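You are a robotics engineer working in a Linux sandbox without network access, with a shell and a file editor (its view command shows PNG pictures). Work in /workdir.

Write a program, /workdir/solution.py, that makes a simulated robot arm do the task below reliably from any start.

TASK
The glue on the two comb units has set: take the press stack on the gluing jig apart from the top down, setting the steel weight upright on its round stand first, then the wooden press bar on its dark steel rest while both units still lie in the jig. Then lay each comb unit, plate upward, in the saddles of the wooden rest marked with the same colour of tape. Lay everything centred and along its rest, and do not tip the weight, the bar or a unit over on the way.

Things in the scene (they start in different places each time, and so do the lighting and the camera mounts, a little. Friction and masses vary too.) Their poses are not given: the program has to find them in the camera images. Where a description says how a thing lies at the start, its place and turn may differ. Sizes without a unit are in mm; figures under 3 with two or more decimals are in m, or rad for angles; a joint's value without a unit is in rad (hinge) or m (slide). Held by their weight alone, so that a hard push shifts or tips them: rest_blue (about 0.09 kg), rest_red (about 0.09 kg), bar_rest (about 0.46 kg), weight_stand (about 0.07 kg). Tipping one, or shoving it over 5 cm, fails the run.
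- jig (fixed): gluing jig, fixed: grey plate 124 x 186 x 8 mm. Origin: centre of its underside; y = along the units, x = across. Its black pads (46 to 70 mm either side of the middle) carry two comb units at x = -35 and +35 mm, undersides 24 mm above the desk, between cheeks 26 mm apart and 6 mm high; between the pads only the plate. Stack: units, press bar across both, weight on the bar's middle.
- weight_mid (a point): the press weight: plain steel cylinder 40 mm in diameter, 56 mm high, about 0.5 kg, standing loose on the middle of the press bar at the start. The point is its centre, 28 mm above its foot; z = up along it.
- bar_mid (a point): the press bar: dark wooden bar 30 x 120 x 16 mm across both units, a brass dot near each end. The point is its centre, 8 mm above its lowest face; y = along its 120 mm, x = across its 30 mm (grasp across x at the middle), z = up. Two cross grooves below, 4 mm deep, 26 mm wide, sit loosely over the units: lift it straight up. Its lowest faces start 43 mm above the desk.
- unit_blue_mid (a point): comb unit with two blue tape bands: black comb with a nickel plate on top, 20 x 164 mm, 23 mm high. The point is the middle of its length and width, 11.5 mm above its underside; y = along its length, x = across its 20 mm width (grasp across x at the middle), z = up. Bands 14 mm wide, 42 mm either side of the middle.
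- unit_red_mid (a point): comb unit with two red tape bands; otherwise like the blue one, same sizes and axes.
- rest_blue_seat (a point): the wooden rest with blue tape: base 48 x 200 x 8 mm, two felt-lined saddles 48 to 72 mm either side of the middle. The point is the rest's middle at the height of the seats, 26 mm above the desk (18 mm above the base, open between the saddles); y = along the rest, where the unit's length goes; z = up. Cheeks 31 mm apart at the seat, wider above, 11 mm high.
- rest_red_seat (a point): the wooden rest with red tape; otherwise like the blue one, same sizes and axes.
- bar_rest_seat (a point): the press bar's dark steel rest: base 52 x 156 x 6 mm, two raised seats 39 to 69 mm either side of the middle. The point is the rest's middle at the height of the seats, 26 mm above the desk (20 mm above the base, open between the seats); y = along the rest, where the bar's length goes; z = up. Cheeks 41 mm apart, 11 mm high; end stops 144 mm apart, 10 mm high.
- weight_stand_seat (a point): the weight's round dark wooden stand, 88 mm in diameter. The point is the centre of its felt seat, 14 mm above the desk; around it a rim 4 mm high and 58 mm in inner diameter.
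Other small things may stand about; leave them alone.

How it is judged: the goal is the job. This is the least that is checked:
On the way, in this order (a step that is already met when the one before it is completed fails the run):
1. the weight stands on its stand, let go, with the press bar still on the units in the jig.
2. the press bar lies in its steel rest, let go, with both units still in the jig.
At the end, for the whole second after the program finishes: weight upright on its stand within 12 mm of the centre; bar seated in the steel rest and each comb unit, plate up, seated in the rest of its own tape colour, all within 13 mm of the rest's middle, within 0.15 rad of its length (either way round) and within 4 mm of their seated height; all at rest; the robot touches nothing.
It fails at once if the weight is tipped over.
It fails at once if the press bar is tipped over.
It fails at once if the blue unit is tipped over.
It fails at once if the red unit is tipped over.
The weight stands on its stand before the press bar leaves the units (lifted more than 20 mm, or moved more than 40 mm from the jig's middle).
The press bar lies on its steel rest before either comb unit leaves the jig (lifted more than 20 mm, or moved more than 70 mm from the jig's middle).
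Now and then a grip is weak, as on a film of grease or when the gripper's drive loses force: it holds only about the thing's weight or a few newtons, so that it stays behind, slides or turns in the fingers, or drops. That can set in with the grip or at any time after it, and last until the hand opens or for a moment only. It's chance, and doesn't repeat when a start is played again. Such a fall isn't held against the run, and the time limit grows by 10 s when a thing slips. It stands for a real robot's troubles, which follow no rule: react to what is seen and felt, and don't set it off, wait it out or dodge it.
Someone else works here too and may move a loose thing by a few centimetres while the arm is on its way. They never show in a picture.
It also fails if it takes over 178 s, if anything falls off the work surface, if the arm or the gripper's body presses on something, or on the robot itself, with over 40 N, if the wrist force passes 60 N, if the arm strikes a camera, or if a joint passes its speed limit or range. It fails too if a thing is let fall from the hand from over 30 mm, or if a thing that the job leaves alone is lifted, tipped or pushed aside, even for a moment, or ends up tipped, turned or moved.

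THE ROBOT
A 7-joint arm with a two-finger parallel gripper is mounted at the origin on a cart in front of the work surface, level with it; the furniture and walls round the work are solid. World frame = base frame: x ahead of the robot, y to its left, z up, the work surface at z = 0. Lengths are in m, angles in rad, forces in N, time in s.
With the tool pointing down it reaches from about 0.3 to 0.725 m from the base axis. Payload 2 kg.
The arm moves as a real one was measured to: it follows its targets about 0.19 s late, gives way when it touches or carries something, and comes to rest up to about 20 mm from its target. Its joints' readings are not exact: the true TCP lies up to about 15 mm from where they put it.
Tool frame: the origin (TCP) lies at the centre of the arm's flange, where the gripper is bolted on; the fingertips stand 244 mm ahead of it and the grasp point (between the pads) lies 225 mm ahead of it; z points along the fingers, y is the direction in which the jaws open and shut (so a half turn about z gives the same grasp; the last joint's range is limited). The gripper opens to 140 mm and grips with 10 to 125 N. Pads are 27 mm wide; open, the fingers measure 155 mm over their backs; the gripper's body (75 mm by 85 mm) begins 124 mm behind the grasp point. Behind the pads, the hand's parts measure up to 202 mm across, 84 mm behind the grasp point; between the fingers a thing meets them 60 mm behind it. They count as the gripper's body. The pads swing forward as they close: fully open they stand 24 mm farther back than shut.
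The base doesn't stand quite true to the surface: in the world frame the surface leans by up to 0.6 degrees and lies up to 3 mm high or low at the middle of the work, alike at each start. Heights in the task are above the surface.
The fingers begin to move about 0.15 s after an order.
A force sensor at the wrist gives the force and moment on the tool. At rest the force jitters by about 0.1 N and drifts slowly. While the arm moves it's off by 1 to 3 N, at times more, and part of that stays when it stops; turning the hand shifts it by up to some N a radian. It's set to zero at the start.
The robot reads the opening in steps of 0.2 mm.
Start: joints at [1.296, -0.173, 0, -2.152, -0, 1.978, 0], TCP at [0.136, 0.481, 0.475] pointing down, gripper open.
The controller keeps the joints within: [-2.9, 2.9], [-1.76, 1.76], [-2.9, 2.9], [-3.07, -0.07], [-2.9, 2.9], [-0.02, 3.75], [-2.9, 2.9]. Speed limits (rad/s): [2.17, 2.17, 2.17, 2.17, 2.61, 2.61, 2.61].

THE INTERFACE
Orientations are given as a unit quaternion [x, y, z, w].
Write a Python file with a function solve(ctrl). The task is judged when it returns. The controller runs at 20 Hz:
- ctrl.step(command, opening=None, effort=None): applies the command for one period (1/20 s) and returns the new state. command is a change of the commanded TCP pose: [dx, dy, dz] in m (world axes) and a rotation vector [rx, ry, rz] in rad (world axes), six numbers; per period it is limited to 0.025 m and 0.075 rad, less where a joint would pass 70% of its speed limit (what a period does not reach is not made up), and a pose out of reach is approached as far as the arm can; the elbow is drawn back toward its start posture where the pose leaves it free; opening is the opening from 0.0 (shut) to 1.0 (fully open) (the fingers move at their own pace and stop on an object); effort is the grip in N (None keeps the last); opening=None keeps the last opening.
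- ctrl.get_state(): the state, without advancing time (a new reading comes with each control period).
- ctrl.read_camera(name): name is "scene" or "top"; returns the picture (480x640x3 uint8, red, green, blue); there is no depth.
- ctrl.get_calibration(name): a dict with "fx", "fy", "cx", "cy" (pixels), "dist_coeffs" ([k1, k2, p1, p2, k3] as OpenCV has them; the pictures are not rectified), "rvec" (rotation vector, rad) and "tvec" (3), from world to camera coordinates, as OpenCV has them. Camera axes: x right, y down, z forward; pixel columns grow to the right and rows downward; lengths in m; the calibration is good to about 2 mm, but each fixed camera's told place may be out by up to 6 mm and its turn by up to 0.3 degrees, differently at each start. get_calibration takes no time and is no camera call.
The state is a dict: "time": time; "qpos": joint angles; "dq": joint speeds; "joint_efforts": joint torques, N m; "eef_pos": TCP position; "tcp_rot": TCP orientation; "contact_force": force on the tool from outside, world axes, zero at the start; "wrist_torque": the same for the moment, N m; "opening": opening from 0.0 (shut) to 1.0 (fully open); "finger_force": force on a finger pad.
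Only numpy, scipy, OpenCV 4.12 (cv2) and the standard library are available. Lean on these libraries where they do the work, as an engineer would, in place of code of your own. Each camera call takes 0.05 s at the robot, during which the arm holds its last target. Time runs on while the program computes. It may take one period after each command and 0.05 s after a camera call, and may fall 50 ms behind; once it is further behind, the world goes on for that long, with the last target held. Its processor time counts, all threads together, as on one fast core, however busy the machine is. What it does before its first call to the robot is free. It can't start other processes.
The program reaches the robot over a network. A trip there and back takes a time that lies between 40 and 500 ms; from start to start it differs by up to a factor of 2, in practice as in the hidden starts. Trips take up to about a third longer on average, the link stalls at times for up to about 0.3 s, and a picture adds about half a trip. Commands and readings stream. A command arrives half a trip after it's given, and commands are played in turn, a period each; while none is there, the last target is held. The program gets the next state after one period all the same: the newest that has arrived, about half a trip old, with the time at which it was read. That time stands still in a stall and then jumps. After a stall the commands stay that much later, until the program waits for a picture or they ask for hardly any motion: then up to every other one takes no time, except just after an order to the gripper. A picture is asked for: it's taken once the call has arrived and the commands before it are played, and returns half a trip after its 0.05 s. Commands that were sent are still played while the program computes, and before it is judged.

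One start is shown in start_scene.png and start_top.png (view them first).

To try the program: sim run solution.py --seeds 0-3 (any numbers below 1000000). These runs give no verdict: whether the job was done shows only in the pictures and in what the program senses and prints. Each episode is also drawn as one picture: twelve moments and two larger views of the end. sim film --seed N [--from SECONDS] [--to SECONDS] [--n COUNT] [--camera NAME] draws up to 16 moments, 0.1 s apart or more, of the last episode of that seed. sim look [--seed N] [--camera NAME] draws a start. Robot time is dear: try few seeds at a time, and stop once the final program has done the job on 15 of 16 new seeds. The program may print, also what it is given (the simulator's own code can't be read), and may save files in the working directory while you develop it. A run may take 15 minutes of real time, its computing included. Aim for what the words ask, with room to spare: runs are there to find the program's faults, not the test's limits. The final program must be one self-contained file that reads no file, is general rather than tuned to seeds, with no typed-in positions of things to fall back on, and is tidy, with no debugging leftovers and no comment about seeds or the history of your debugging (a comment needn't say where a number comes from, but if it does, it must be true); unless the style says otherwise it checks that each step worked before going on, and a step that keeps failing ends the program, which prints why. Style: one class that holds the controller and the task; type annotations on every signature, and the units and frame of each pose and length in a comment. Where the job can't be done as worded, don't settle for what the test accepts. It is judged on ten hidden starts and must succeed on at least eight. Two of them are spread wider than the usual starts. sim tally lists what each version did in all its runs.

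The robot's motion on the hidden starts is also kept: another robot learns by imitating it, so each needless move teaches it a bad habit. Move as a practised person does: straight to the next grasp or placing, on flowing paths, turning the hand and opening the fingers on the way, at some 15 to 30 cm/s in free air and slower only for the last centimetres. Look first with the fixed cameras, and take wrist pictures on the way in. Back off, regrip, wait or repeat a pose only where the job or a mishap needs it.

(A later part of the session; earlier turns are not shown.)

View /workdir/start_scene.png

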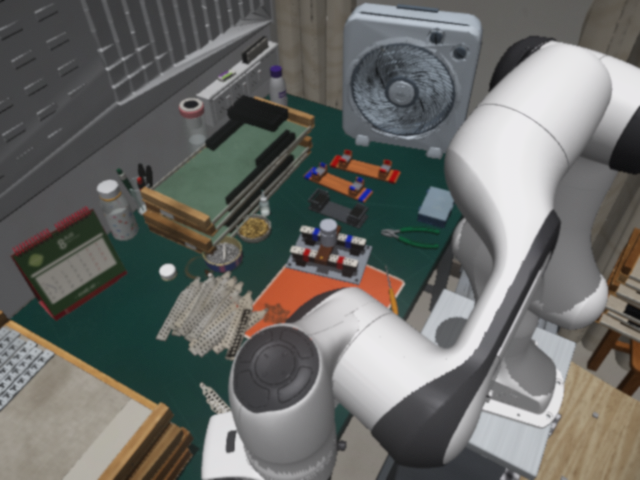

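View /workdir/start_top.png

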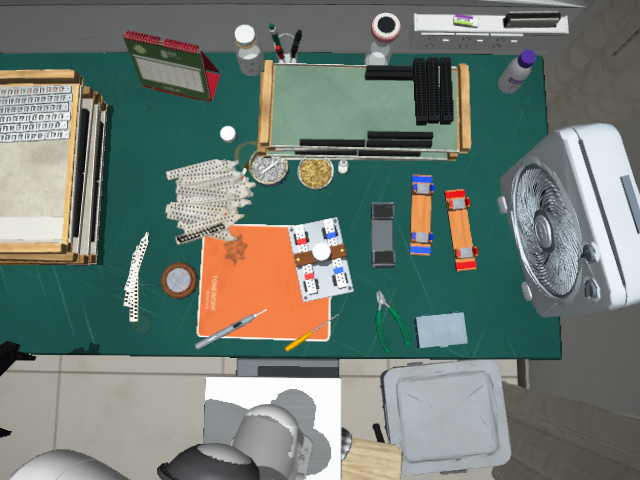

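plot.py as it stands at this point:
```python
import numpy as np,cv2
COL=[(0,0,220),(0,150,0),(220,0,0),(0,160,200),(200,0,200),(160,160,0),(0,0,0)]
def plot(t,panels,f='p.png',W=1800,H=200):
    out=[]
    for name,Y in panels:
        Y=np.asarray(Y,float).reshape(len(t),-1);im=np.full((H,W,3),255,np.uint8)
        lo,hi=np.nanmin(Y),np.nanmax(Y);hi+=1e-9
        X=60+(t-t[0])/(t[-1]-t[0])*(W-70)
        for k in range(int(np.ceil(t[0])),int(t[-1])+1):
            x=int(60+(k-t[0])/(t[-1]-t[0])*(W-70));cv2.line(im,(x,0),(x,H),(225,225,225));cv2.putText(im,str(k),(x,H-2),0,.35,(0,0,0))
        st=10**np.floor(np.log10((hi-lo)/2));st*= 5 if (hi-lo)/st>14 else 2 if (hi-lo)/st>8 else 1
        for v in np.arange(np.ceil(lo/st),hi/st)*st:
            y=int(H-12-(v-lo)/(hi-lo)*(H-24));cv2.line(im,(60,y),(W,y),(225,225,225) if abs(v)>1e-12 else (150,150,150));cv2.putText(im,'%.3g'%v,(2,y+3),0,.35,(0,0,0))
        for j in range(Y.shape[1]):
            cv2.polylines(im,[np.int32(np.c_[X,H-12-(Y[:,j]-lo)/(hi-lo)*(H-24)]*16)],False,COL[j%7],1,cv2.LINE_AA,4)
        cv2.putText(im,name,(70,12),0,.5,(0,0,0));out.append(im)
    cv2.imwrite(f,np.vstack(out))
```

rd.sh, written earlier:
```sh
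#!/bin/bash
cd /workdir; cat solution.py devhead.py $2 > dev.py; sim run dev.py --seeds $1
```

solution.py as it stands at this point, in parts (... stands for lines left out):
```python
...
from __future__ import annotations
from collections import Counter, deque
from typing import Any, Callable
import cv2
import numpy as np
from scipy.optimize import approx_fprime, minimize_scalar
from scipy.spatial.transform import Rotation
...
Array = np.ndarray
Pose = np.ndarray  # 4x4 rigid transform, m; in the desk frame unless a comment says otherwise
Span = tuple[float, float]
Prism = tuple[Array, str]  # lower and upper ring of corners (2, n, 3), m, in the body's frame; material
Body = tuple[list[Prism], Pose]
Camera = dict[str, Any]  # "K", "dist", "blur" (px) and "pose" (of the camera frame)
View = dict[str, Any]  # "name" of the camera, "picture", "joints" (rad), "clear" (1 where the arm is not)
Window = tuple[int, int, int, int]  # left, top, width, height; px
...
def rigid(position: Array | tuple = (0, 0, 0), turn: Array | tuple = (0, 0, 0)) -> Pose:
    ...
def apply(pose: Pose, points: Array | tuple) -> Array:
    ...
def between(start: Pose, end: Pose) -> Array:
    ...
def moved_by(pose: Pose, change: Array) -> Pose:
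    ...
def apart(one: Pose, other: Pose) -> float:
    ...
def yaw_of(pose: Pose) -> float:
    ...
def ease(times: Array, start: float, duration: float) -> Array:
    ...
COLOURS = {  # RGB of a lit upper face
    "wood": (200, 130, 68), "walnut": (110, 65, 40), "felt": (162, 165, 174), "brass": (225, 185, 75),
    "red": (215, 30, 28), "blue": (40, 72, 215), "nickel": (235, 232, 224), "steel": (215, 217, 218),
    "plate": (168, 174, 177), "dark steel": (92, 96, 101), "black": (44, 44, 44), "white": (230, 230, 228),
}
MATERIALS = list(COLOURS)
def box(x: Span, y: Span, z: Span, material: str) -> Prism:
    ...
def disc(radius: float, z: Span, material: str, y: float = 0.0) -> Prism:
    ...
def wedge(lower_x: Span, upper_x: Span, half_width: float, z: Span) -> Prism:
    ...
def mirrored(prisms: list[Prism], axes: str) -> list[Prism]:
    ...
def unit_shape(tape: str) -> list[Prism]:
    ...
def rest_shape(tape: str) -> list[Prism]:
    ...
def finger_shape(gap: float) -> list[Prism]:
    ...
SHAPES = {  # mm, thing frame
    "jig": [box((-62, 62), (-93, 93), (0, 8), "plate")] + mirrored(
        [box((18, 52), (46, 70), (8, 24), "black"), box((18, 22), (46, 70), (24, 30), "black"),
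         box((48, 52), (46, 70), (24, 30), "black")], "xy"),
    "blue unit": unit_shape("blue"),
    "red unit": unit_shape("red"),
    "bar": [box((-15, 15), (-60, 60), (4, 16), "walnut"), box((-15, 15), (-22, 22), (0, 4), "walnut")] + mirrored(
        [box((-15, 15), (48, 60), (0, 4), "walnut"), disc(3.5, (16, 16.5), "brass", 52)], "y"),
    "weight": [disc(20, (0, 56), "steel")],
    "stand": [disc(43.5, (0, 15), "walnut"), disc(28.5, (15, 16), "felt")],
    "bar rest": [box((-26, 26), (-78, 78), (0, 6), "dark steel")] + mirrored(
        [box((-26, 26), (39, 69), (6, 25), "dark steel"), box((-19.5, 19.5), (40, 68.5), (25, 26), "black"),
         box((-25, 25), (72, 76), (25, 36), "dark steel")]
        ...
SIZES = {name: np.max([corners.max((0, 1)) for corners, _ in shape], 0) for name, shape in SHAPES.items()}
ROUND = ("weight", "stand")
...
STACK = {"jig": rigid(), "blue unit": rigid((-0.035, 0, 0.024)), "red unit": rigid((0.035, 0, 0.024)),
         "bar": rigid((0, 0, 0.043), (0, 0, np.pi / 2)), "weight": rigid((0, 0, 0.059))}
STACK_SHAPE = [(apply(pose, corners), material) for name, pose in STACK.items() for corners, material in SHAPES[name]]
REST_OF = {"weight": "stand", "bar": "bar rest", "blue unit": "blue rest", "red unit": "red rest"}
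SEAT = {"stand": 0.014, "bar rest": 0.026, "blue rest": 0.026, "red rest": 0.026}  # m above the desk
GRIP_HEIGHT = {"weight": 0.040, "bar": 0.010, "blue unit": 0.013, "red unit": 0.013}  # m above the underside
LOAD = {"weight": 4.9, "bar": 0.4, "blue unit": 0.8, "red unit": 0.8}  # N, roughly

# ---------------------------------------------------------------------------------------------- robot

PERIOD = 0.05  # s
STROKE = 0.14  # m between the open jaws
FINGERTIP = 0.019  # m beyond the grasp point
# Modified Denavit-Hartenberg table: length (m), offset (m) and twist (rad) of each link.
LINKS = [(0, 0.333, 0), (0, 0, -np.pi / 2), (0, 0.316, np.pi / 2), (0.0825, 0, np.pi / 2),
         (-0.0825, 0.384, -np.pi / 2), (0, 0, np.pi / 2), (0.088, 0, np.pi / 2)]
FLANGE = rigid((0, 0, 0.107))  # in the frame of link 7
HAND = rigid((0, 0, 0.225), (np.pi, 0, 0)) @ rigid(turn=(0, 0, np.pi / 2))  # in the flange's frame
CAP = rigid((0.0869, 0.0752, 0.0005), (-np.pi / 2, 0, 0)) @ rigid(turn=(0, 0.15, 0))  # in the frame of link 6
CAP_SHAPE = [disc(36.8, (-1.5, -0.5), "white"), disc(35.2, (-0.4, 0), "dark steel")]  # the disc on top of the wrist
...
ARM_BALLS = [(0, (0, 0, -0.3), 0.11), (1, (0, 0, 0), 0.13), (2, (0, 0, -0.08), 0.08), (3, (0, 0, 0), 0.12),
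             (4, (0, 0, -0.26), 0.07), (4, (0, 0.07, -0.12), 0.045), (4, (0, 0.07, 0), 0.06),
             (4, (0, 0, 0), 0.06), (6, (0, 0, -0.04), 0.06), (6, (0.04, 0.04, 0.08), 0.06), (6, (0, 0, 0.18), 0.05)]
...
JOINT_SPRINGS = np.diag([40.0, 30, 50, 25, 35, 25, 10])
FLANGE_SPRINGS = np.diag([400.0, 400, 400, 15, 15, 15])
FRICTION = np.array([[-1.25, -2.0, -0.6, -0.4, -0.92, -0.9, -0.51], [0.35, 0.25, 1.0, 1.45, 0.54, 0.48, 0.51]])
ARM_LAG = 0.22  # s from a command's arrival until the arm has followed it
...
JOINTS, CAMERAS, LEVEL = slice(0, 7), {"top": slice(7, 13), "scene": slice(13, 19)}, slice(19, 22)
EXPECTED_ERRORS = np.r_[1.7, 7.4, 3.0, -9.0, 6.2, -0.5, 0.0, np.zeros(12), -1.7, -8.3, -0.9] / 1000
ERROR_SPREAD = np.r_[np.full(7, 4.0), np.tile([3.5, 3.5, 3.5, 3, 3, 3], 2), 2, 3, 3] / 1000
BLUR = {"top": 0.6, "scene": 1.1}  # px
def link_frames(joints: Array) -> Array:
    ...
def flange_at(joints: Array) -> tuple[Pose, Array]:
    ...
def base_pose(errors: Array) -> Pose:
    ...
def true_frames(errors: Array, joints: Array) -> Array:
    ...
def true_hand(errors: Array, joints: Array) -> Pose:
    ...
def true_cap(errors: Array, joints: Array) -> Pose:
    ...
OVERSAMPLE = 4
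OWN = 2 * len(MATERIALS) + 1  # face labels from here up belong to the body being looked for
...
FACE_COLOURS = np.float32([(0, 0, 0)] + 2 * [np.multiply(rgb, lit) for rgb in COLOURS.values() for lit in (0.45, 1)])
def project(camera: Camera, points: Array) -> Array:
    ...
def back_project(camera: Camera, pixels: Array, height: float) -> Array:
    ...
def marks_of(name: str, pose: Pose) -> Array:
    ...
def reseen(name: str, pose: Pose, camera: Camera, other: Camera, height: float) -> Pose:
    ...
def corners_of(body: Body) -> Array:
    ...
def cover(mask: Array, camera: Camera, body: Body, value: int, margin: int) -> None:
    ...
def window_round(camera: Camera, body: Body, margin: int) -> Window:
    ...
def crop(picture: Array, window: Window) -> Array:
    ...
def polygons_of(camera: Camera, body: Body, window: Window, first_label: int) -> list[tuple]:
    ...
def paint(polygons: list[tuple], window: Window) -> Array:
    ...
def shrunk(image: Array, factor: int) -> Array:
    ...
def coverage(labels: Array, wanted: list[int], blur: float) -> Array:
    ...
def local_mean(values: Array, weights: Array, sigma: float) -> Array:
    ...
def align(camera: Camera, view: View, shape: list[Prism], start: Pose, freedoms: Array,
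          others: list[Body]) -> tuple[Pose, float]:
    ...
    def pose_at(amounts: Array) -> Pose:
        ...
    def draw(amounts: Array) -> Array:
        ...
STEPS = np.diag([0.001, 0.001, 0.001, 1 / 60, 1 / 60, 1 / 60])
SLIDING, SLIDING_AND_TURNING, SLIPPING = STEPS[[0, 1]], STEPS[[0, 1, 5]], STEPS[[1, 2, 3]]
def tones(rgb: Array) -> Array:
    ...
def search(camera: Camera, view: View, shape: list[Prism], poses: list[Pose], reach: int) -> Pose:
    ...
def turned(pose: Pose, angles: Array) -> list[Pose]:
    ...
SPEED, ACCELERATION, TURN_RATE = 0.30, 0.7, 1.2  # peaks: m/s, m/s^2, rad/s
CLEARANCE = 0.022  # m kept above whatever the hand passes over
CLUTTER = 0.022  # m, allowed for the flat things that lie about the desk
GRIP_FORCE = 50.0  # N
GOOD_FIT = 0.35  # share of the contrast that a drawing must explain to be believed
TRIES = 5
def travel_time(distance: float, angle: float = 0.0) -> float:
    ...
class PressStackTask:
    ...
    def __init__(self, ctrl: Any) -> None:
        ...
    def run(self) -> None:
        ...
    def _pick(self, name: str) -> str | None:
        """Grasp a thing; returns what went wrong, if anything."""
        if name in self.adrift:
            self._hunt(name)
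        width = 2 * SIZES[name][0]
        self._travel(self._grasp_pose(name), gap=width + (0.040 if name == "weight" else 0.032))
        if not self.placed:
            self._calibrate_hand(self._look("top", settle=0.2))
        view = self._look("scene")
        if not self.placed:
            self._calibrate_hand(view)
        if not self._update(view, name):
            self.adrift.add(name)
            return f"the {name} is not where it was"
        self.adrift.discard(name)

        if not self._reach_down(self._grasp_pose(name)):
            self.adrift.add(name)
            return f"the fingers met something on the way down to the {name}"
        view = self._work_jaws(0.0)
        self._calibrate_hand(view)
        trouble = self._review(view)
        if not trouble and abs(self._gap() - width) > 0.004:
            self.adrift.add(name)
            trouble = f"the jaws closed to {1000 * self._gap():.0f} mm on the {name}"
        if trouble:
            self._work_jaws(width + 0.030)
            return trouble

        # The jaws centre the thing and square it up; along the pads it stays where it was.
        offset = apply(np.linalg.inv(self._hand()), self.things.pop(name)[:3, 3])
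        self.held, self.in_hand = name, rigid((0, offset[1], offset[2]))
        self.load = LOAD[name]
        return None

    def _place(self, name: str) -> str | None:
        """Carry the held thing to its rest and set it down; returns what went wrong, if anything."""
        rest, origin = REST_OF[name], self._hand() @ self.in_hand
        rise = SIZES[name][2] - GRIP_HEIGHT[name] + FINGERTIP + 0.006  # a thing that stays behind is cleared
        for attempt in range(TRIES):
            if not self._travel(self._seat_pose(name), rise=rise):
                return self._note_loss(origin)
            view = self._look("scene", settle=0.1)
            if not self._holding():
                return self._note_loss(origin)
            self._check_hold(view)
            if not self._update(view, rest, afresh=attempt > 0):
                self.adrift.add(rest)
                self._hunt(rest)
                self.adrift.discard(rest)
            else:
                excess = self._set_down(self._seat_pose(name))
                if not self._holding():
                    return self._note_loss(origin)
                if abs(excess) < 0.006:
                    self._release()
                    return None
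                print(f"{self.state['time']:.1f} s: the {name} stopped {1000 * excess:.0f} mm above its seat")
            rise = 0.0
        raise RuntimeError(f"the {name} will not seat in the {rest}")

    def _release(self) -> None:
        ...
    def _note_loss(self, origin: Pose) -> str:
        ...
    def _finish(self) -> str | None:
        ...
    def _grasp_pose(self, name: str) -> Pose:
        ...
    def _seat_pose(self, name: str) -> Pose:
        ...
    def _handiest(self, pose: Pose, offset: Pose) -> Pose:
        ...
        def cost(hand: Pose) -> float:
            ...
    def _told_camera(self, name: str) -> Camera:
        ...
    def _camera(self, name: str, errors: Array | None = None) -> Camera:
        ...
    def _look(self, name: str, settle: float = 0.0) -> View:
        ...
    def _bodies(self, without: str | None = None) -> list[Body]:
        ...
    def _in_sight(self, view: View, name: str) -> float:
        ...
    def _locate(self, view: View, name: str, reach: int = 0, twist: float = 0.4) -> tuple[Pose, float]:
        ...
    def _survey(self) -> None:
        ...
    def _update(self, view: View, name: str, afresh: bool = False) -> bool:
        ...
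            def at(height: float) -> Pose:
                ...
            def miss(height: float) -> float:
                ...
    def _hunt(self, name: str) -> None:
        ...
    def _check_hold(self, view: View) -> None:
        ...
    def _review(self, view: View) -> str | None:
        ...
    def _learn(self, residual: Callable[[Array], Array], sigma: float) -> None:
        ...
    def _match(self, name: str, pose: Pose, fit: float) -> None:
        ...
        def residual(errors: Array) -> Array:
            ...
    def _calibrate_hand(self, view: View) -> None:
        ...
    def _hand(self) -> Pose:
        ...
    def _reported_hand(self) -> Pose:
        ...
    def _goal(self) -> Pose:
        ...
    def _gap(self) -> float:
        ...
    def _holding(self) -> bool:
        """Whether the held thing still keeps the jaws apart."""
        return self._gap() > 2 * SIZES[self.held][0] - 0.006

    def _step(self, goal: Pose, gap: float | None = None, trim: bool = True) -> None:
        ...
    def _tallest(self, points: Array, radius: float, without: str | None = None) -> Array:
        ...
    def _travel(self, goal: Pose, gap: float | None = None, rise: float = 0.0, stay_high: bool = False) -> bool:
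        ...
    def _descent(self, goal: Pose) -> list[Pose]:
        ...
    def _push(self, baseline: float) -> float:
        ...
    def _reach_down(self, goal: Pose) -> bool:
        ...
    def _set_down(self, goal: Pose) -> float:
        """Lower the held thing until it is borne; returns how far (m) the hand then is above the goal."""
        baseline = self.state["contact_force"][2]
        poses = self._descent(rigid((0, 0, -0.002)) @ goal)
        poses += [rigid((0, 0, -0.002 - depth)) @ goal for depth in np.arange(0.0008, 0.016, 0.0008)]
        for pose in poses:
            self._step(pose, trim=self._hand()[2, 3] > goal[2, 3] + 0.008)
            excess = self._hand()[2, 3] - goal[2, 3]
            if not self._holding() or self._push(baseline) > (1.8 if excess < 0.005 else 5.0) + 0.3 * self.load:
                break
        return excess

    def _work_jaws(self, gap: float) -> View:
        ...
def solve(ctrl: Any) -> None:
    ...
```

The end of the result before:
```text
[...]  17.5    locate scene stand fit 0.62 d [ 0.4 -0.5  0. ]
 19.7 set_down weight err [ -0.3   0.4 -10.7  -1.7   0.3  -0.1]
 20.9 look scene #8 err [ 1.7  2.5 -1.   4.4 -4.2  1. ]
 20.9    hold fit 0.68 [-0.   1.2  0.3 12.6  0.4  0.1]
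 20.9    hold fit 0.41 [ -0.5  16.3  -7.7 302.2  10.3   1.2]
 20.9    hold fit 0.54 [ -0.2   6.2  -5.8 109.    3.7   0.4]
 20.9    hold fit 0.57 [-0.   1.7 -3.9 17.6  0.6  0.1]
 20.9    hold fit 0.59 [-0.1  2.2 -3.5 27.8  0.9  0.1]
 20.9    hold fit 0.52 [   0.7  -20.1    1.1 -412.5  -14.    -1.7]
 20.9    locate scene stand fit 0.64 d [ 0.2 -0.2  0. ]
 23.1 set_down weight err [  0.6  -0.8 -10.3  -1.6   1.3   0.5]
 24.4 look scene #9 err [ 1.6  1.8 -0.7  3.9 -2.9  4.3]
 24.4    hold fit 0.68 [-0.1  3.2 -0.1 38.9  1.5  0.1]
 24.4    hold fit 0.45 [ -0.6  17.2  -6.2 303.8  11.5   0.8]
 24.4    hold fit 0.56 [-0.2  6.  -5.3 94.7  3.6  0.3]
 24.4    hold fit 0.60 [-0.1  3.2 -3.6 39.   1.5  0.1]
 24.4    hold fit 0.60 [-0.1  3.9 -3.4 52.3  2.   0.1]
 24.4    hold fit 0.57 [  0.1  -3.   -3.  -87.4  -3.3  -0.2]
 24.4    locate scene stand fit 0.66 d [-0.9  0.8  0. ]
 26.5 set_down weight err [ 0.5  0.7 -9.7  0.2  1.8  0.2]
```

```bash
cd /workdir; cat > ov.py <<'E'
import pickle,sys,numpy as np,cv2
import solution as S
def task(L,v):
    t=S.PressStackTask.__new__(S.PressStackTask);t.told=L['told'];t.errors=v['errors'];t.things=dict(v['things']);t.held=v['held'];t.in_hand=v['in_hand'];t.state=v['state'];t.placed=list(v['placed']);t.adrift=set();t.matched=set();return t
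def tile(L,v,w=110,k=4):
    t=task(L,v);cam=t._camera(v['name']);u=S.project(cam,t._hand()[:3,3])[0].astype(int)-w//2
    im=(255*(S.crop(v['picture'],(*u,w,w))/255)**.65).astype(np.uint8)[...,::-1];im=cv2.resize(im,None,fx=k,fy=k,interpolation=cv2.INTER_CUBIC);o=im.copy()
    m=cv2.resize(S.crop(v['clear'],(*u,w,w)),None,fx=k,fy=k,interpolation=0).astype(np.uint8)
    cv2.drawContours(o,cv2.findContours(m,cv2.RETR_LIST,cv2.CHAIN_APPROX_NONE)[0],-1,(255,0,255))
    for b in t._bodies()+[(S.finger_shape(t._gap())[::3],t._hand())]:
        for p in b[0]:
            cv2.polylines(o,[cv2.convexHull(np.int32((S.project(cam,S.corners_of(([p],b[1])))-u+.5)*k))],True,(0,255,255),1)
    return np.vstack([im,o])
if __name__=='__main__':
    L=pickle.load(open('logs/%s.pkl'%sys.argv[1],'rb'))
    cv2.imwrite('z.png',np.hstack([tile(L,L['views'][int(i)]) for i in sys.argv[2:]]))
E
cat > tr.py <<'E'
import pickle,sys,numpy as np
import solution as S
from plot import plot
L=pickle.load(open('logs/%s.pkl'%sys.argv[1],'rb'));st=L['steps']
if len(sys.argv)>2: st=[s for s in st if float(sys.argv[2])<=s[0]['time']<=float(sys.argv[3])]
t=np.array([s[0]['time'] for s in st]);G=np.array([s[1][:3,3] for s in st]);H=np.array([s[2][:3,3] for s in st]);g=lambda k:np.array([s[0][k] for s in st])
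v=[np.linalg.norm((S.flange_at(s[0]['qpos'])[1]@s[0]['dq'])[:3]) for s in st]
plot(t,[('x',np.c_[G[:,0],H[:,0]]),('y',np.c_[G[:,1],H[:,1]]),('z',np.c_[G[:,2],H[:,2]]),('v',v),('trim',[s[3][:3]*1e3 for s in st]),('F',g('contact_force')),('gap,ff',np.c_[g('opening')*140,g('finger_force')])])
E
python3 ov.py 86493 3 5 6 7; python3 tr.py 86493
```

View /workdir/z.png

View /workdir/p.png

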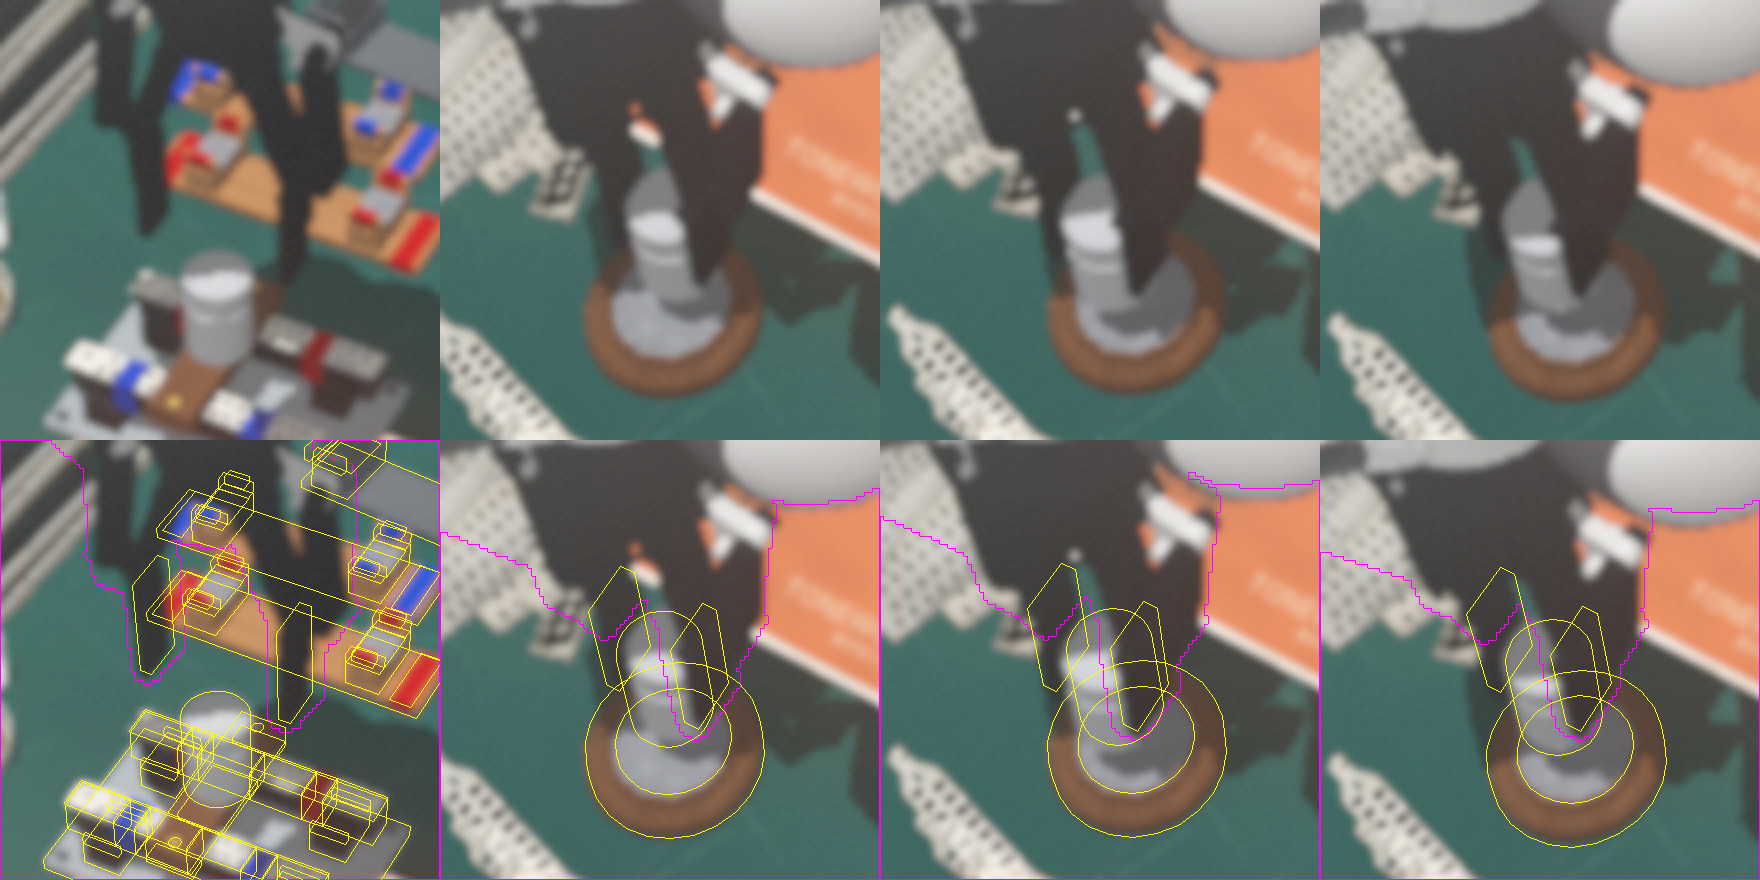

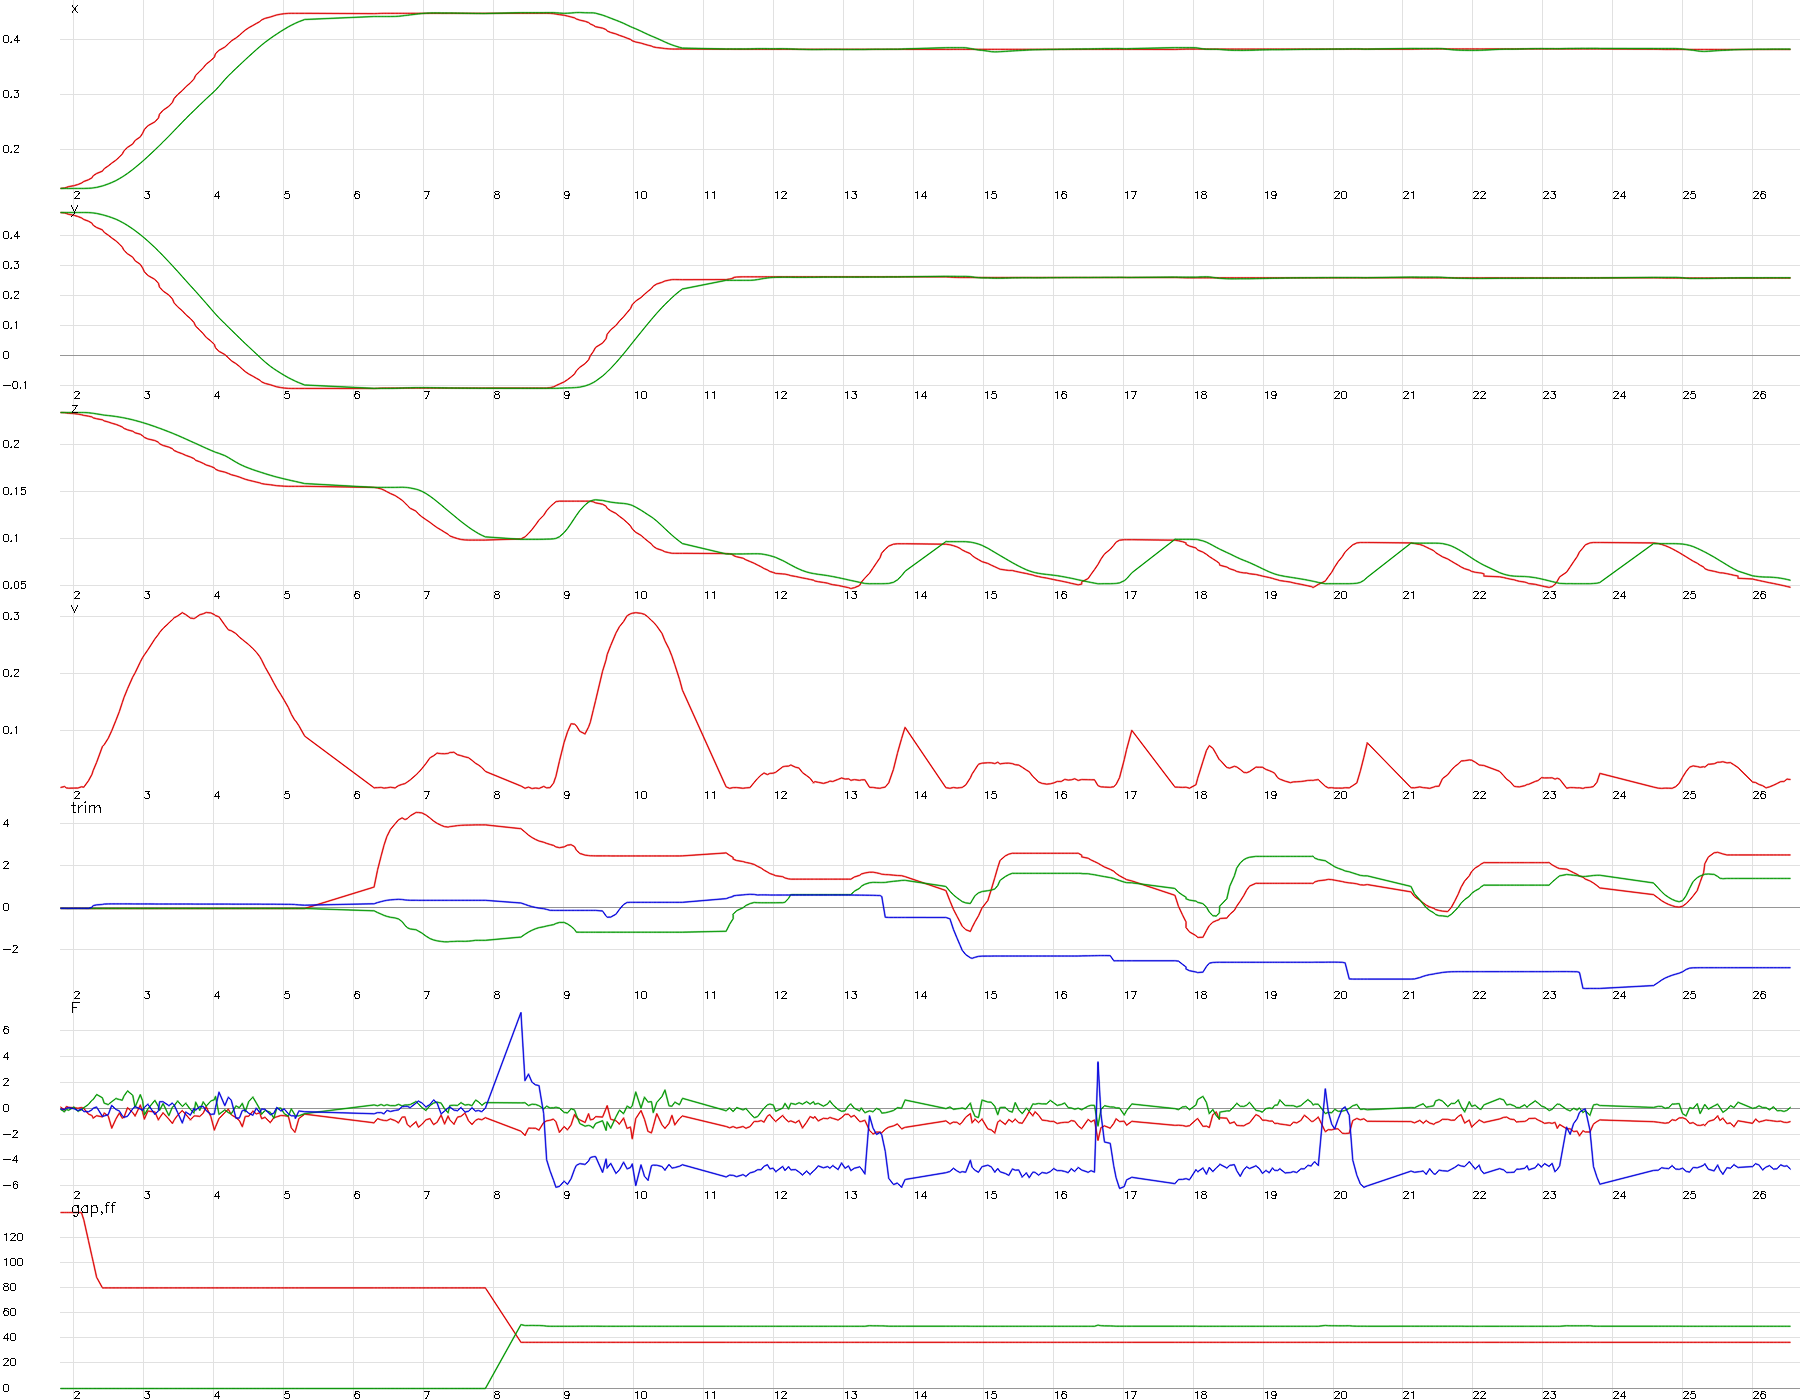

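```bash
cd /workdir; python3 - <<'E'
s=open('solution.py').read()
s=s.replace("            self._check_hold(view)\n","            if name not in ROUND:  # the weight is mostly hidden, and hangs upright by itself\n                self._check_hold(view)\n")
s=s.replace("if abs(excess) < 0.006:","if -0.012 < excess < (0.035 if name in ROUND else 0.006):  # the weight may have slid down")
s=s.replace("abs(self._gap() - width) > 0.004","not width - PAD_GIVE < self._gap() < width + 0.003")
s=s.replace("2 * SIZES[self.held][0] - 0.006","2 * SIZES[self.held][0] - PAD_GIVE")
s=s.replace("FINGERTIP = 0.019","PAD_GIVE = 0.008  # m, the most by which a gripped thing reads narrower than it is\nFINGERTIP = 0.019")
s=s.replace("np.arange(0.0008, 0.016, 0.0008)","np.arange(0.0008, 0.024, 0.0008)")
open('solution.py','w').write(s)
E
./rd.sh 0; tail -n +17 logs/86493.txt;  python3 tr.py 86493
```

View /workdir/p.png

```text
seed 0: ran (22.12 s, 1.32 s of it while the program computed)
  peaks (forces smoothed over 0.04 s; joint_speed as a share of its limit): {'wrist_N': 6.98, 'joint_speed': 0.31}
  printed:
    18.9 s: the weight is not on the stand
    Stopped: the weight is not to be seen upright anywhere near where it was
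    log 86493
seed 0 drawn, picture: /workdir/pics/film_18_0.png
1 run
  0.6    learn [ 0.2 -0.3  0.1 -0.1] -> [ 0.1 -0.1  0.  -0.1]
  5.7 look top #2 err [ -4.8   1.2   0.1 -12.7   8.3   0.6]
  5.7    learn [-1.9 -0.4] -> [-0.1 -0. ]
  6.1 look scene #3 err [ -5.1   0.6  -0.3 -15.2  10.    1.2]
  6.1    learn [ 0.4 -0. ] -> [0.1 0. ]
  6.1    learn [ 0.  -0.7] -> [ 0.  -0.3]
  6.1    locate scene weight fit 0.62 d [-1.   1.3  0. ]
  7.7 reach_down True err [-0.1 -0.5  8.8 -2.4  3.7 -0.2]
  8.3 look top #4 err [ 0.9 -0.8  0.6 -3.2  1.5  0.4]
  8.3 jaws 36.7 ff 49.5 F [ 1.1 -0.5 -1.9]
  8.3    learn [0.6 0.2] -> [0.3 0.1]
 11.1 look scene #5 err [-0.7 -1.2 -0.9 -1.   3.3 -0.4]
 11.1    locate scene stand fit 0.64 d [-0.1  1.8  0. ]
 11.1    learn [ 0.5 -0.8] -> [ 0.1 -0.2]
 13.0 set_down weight err [ 0.7 -0.  -2.7 -0.1 -0.9 -1.2]
 13.5 look top #6 err [ 1.3  0.4  0.3  1.3 -4.1 -1.4]
 13.5 jaws 67.3 ff 0.0 F [-1.   0.1  0.3]
 13.5    learn [0.9 0.3] -> [0.2 0.1]
 16.3 look scene #7 err [-5.7  0.3  0.5 -0.6  2.1  0.8]
 16.3    locate scene bar fit 0.89 d [ 0.2 -0.1 -2.8]
 17.8 reach_down True err [-0.3 -0.   7.5  0.1  2.4  0.7]
 18.3 look top #8 err [ 0.4 -0.3  0.1 -0.9  1.9  0.7]
 18.3 jaws 28.0 ff 46.6 F [-5.5  0.2 22.2]
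 18.3    learn [0.2 0.1] -> [0.1 0. ]
 18.3    locate top weight fit 0.00 d [0. 0. 0.]
 18.3    locate top stand fit 0.57 d [-0.4 -1.5  0. ]
 18.9 look top #9 err [ 0.6 -0.4  0.1 -0.9  0.9  0.6]
 18.9 jaws 60.0 ff 0.0 F [-0.8 -0.2  0.2]
 20.4 look top #10 err [ 1.   1.4  3.   4.7 -9.   2.2]
 20.4    locate top weight fit 0.00 d [0. 0. 0.]
```

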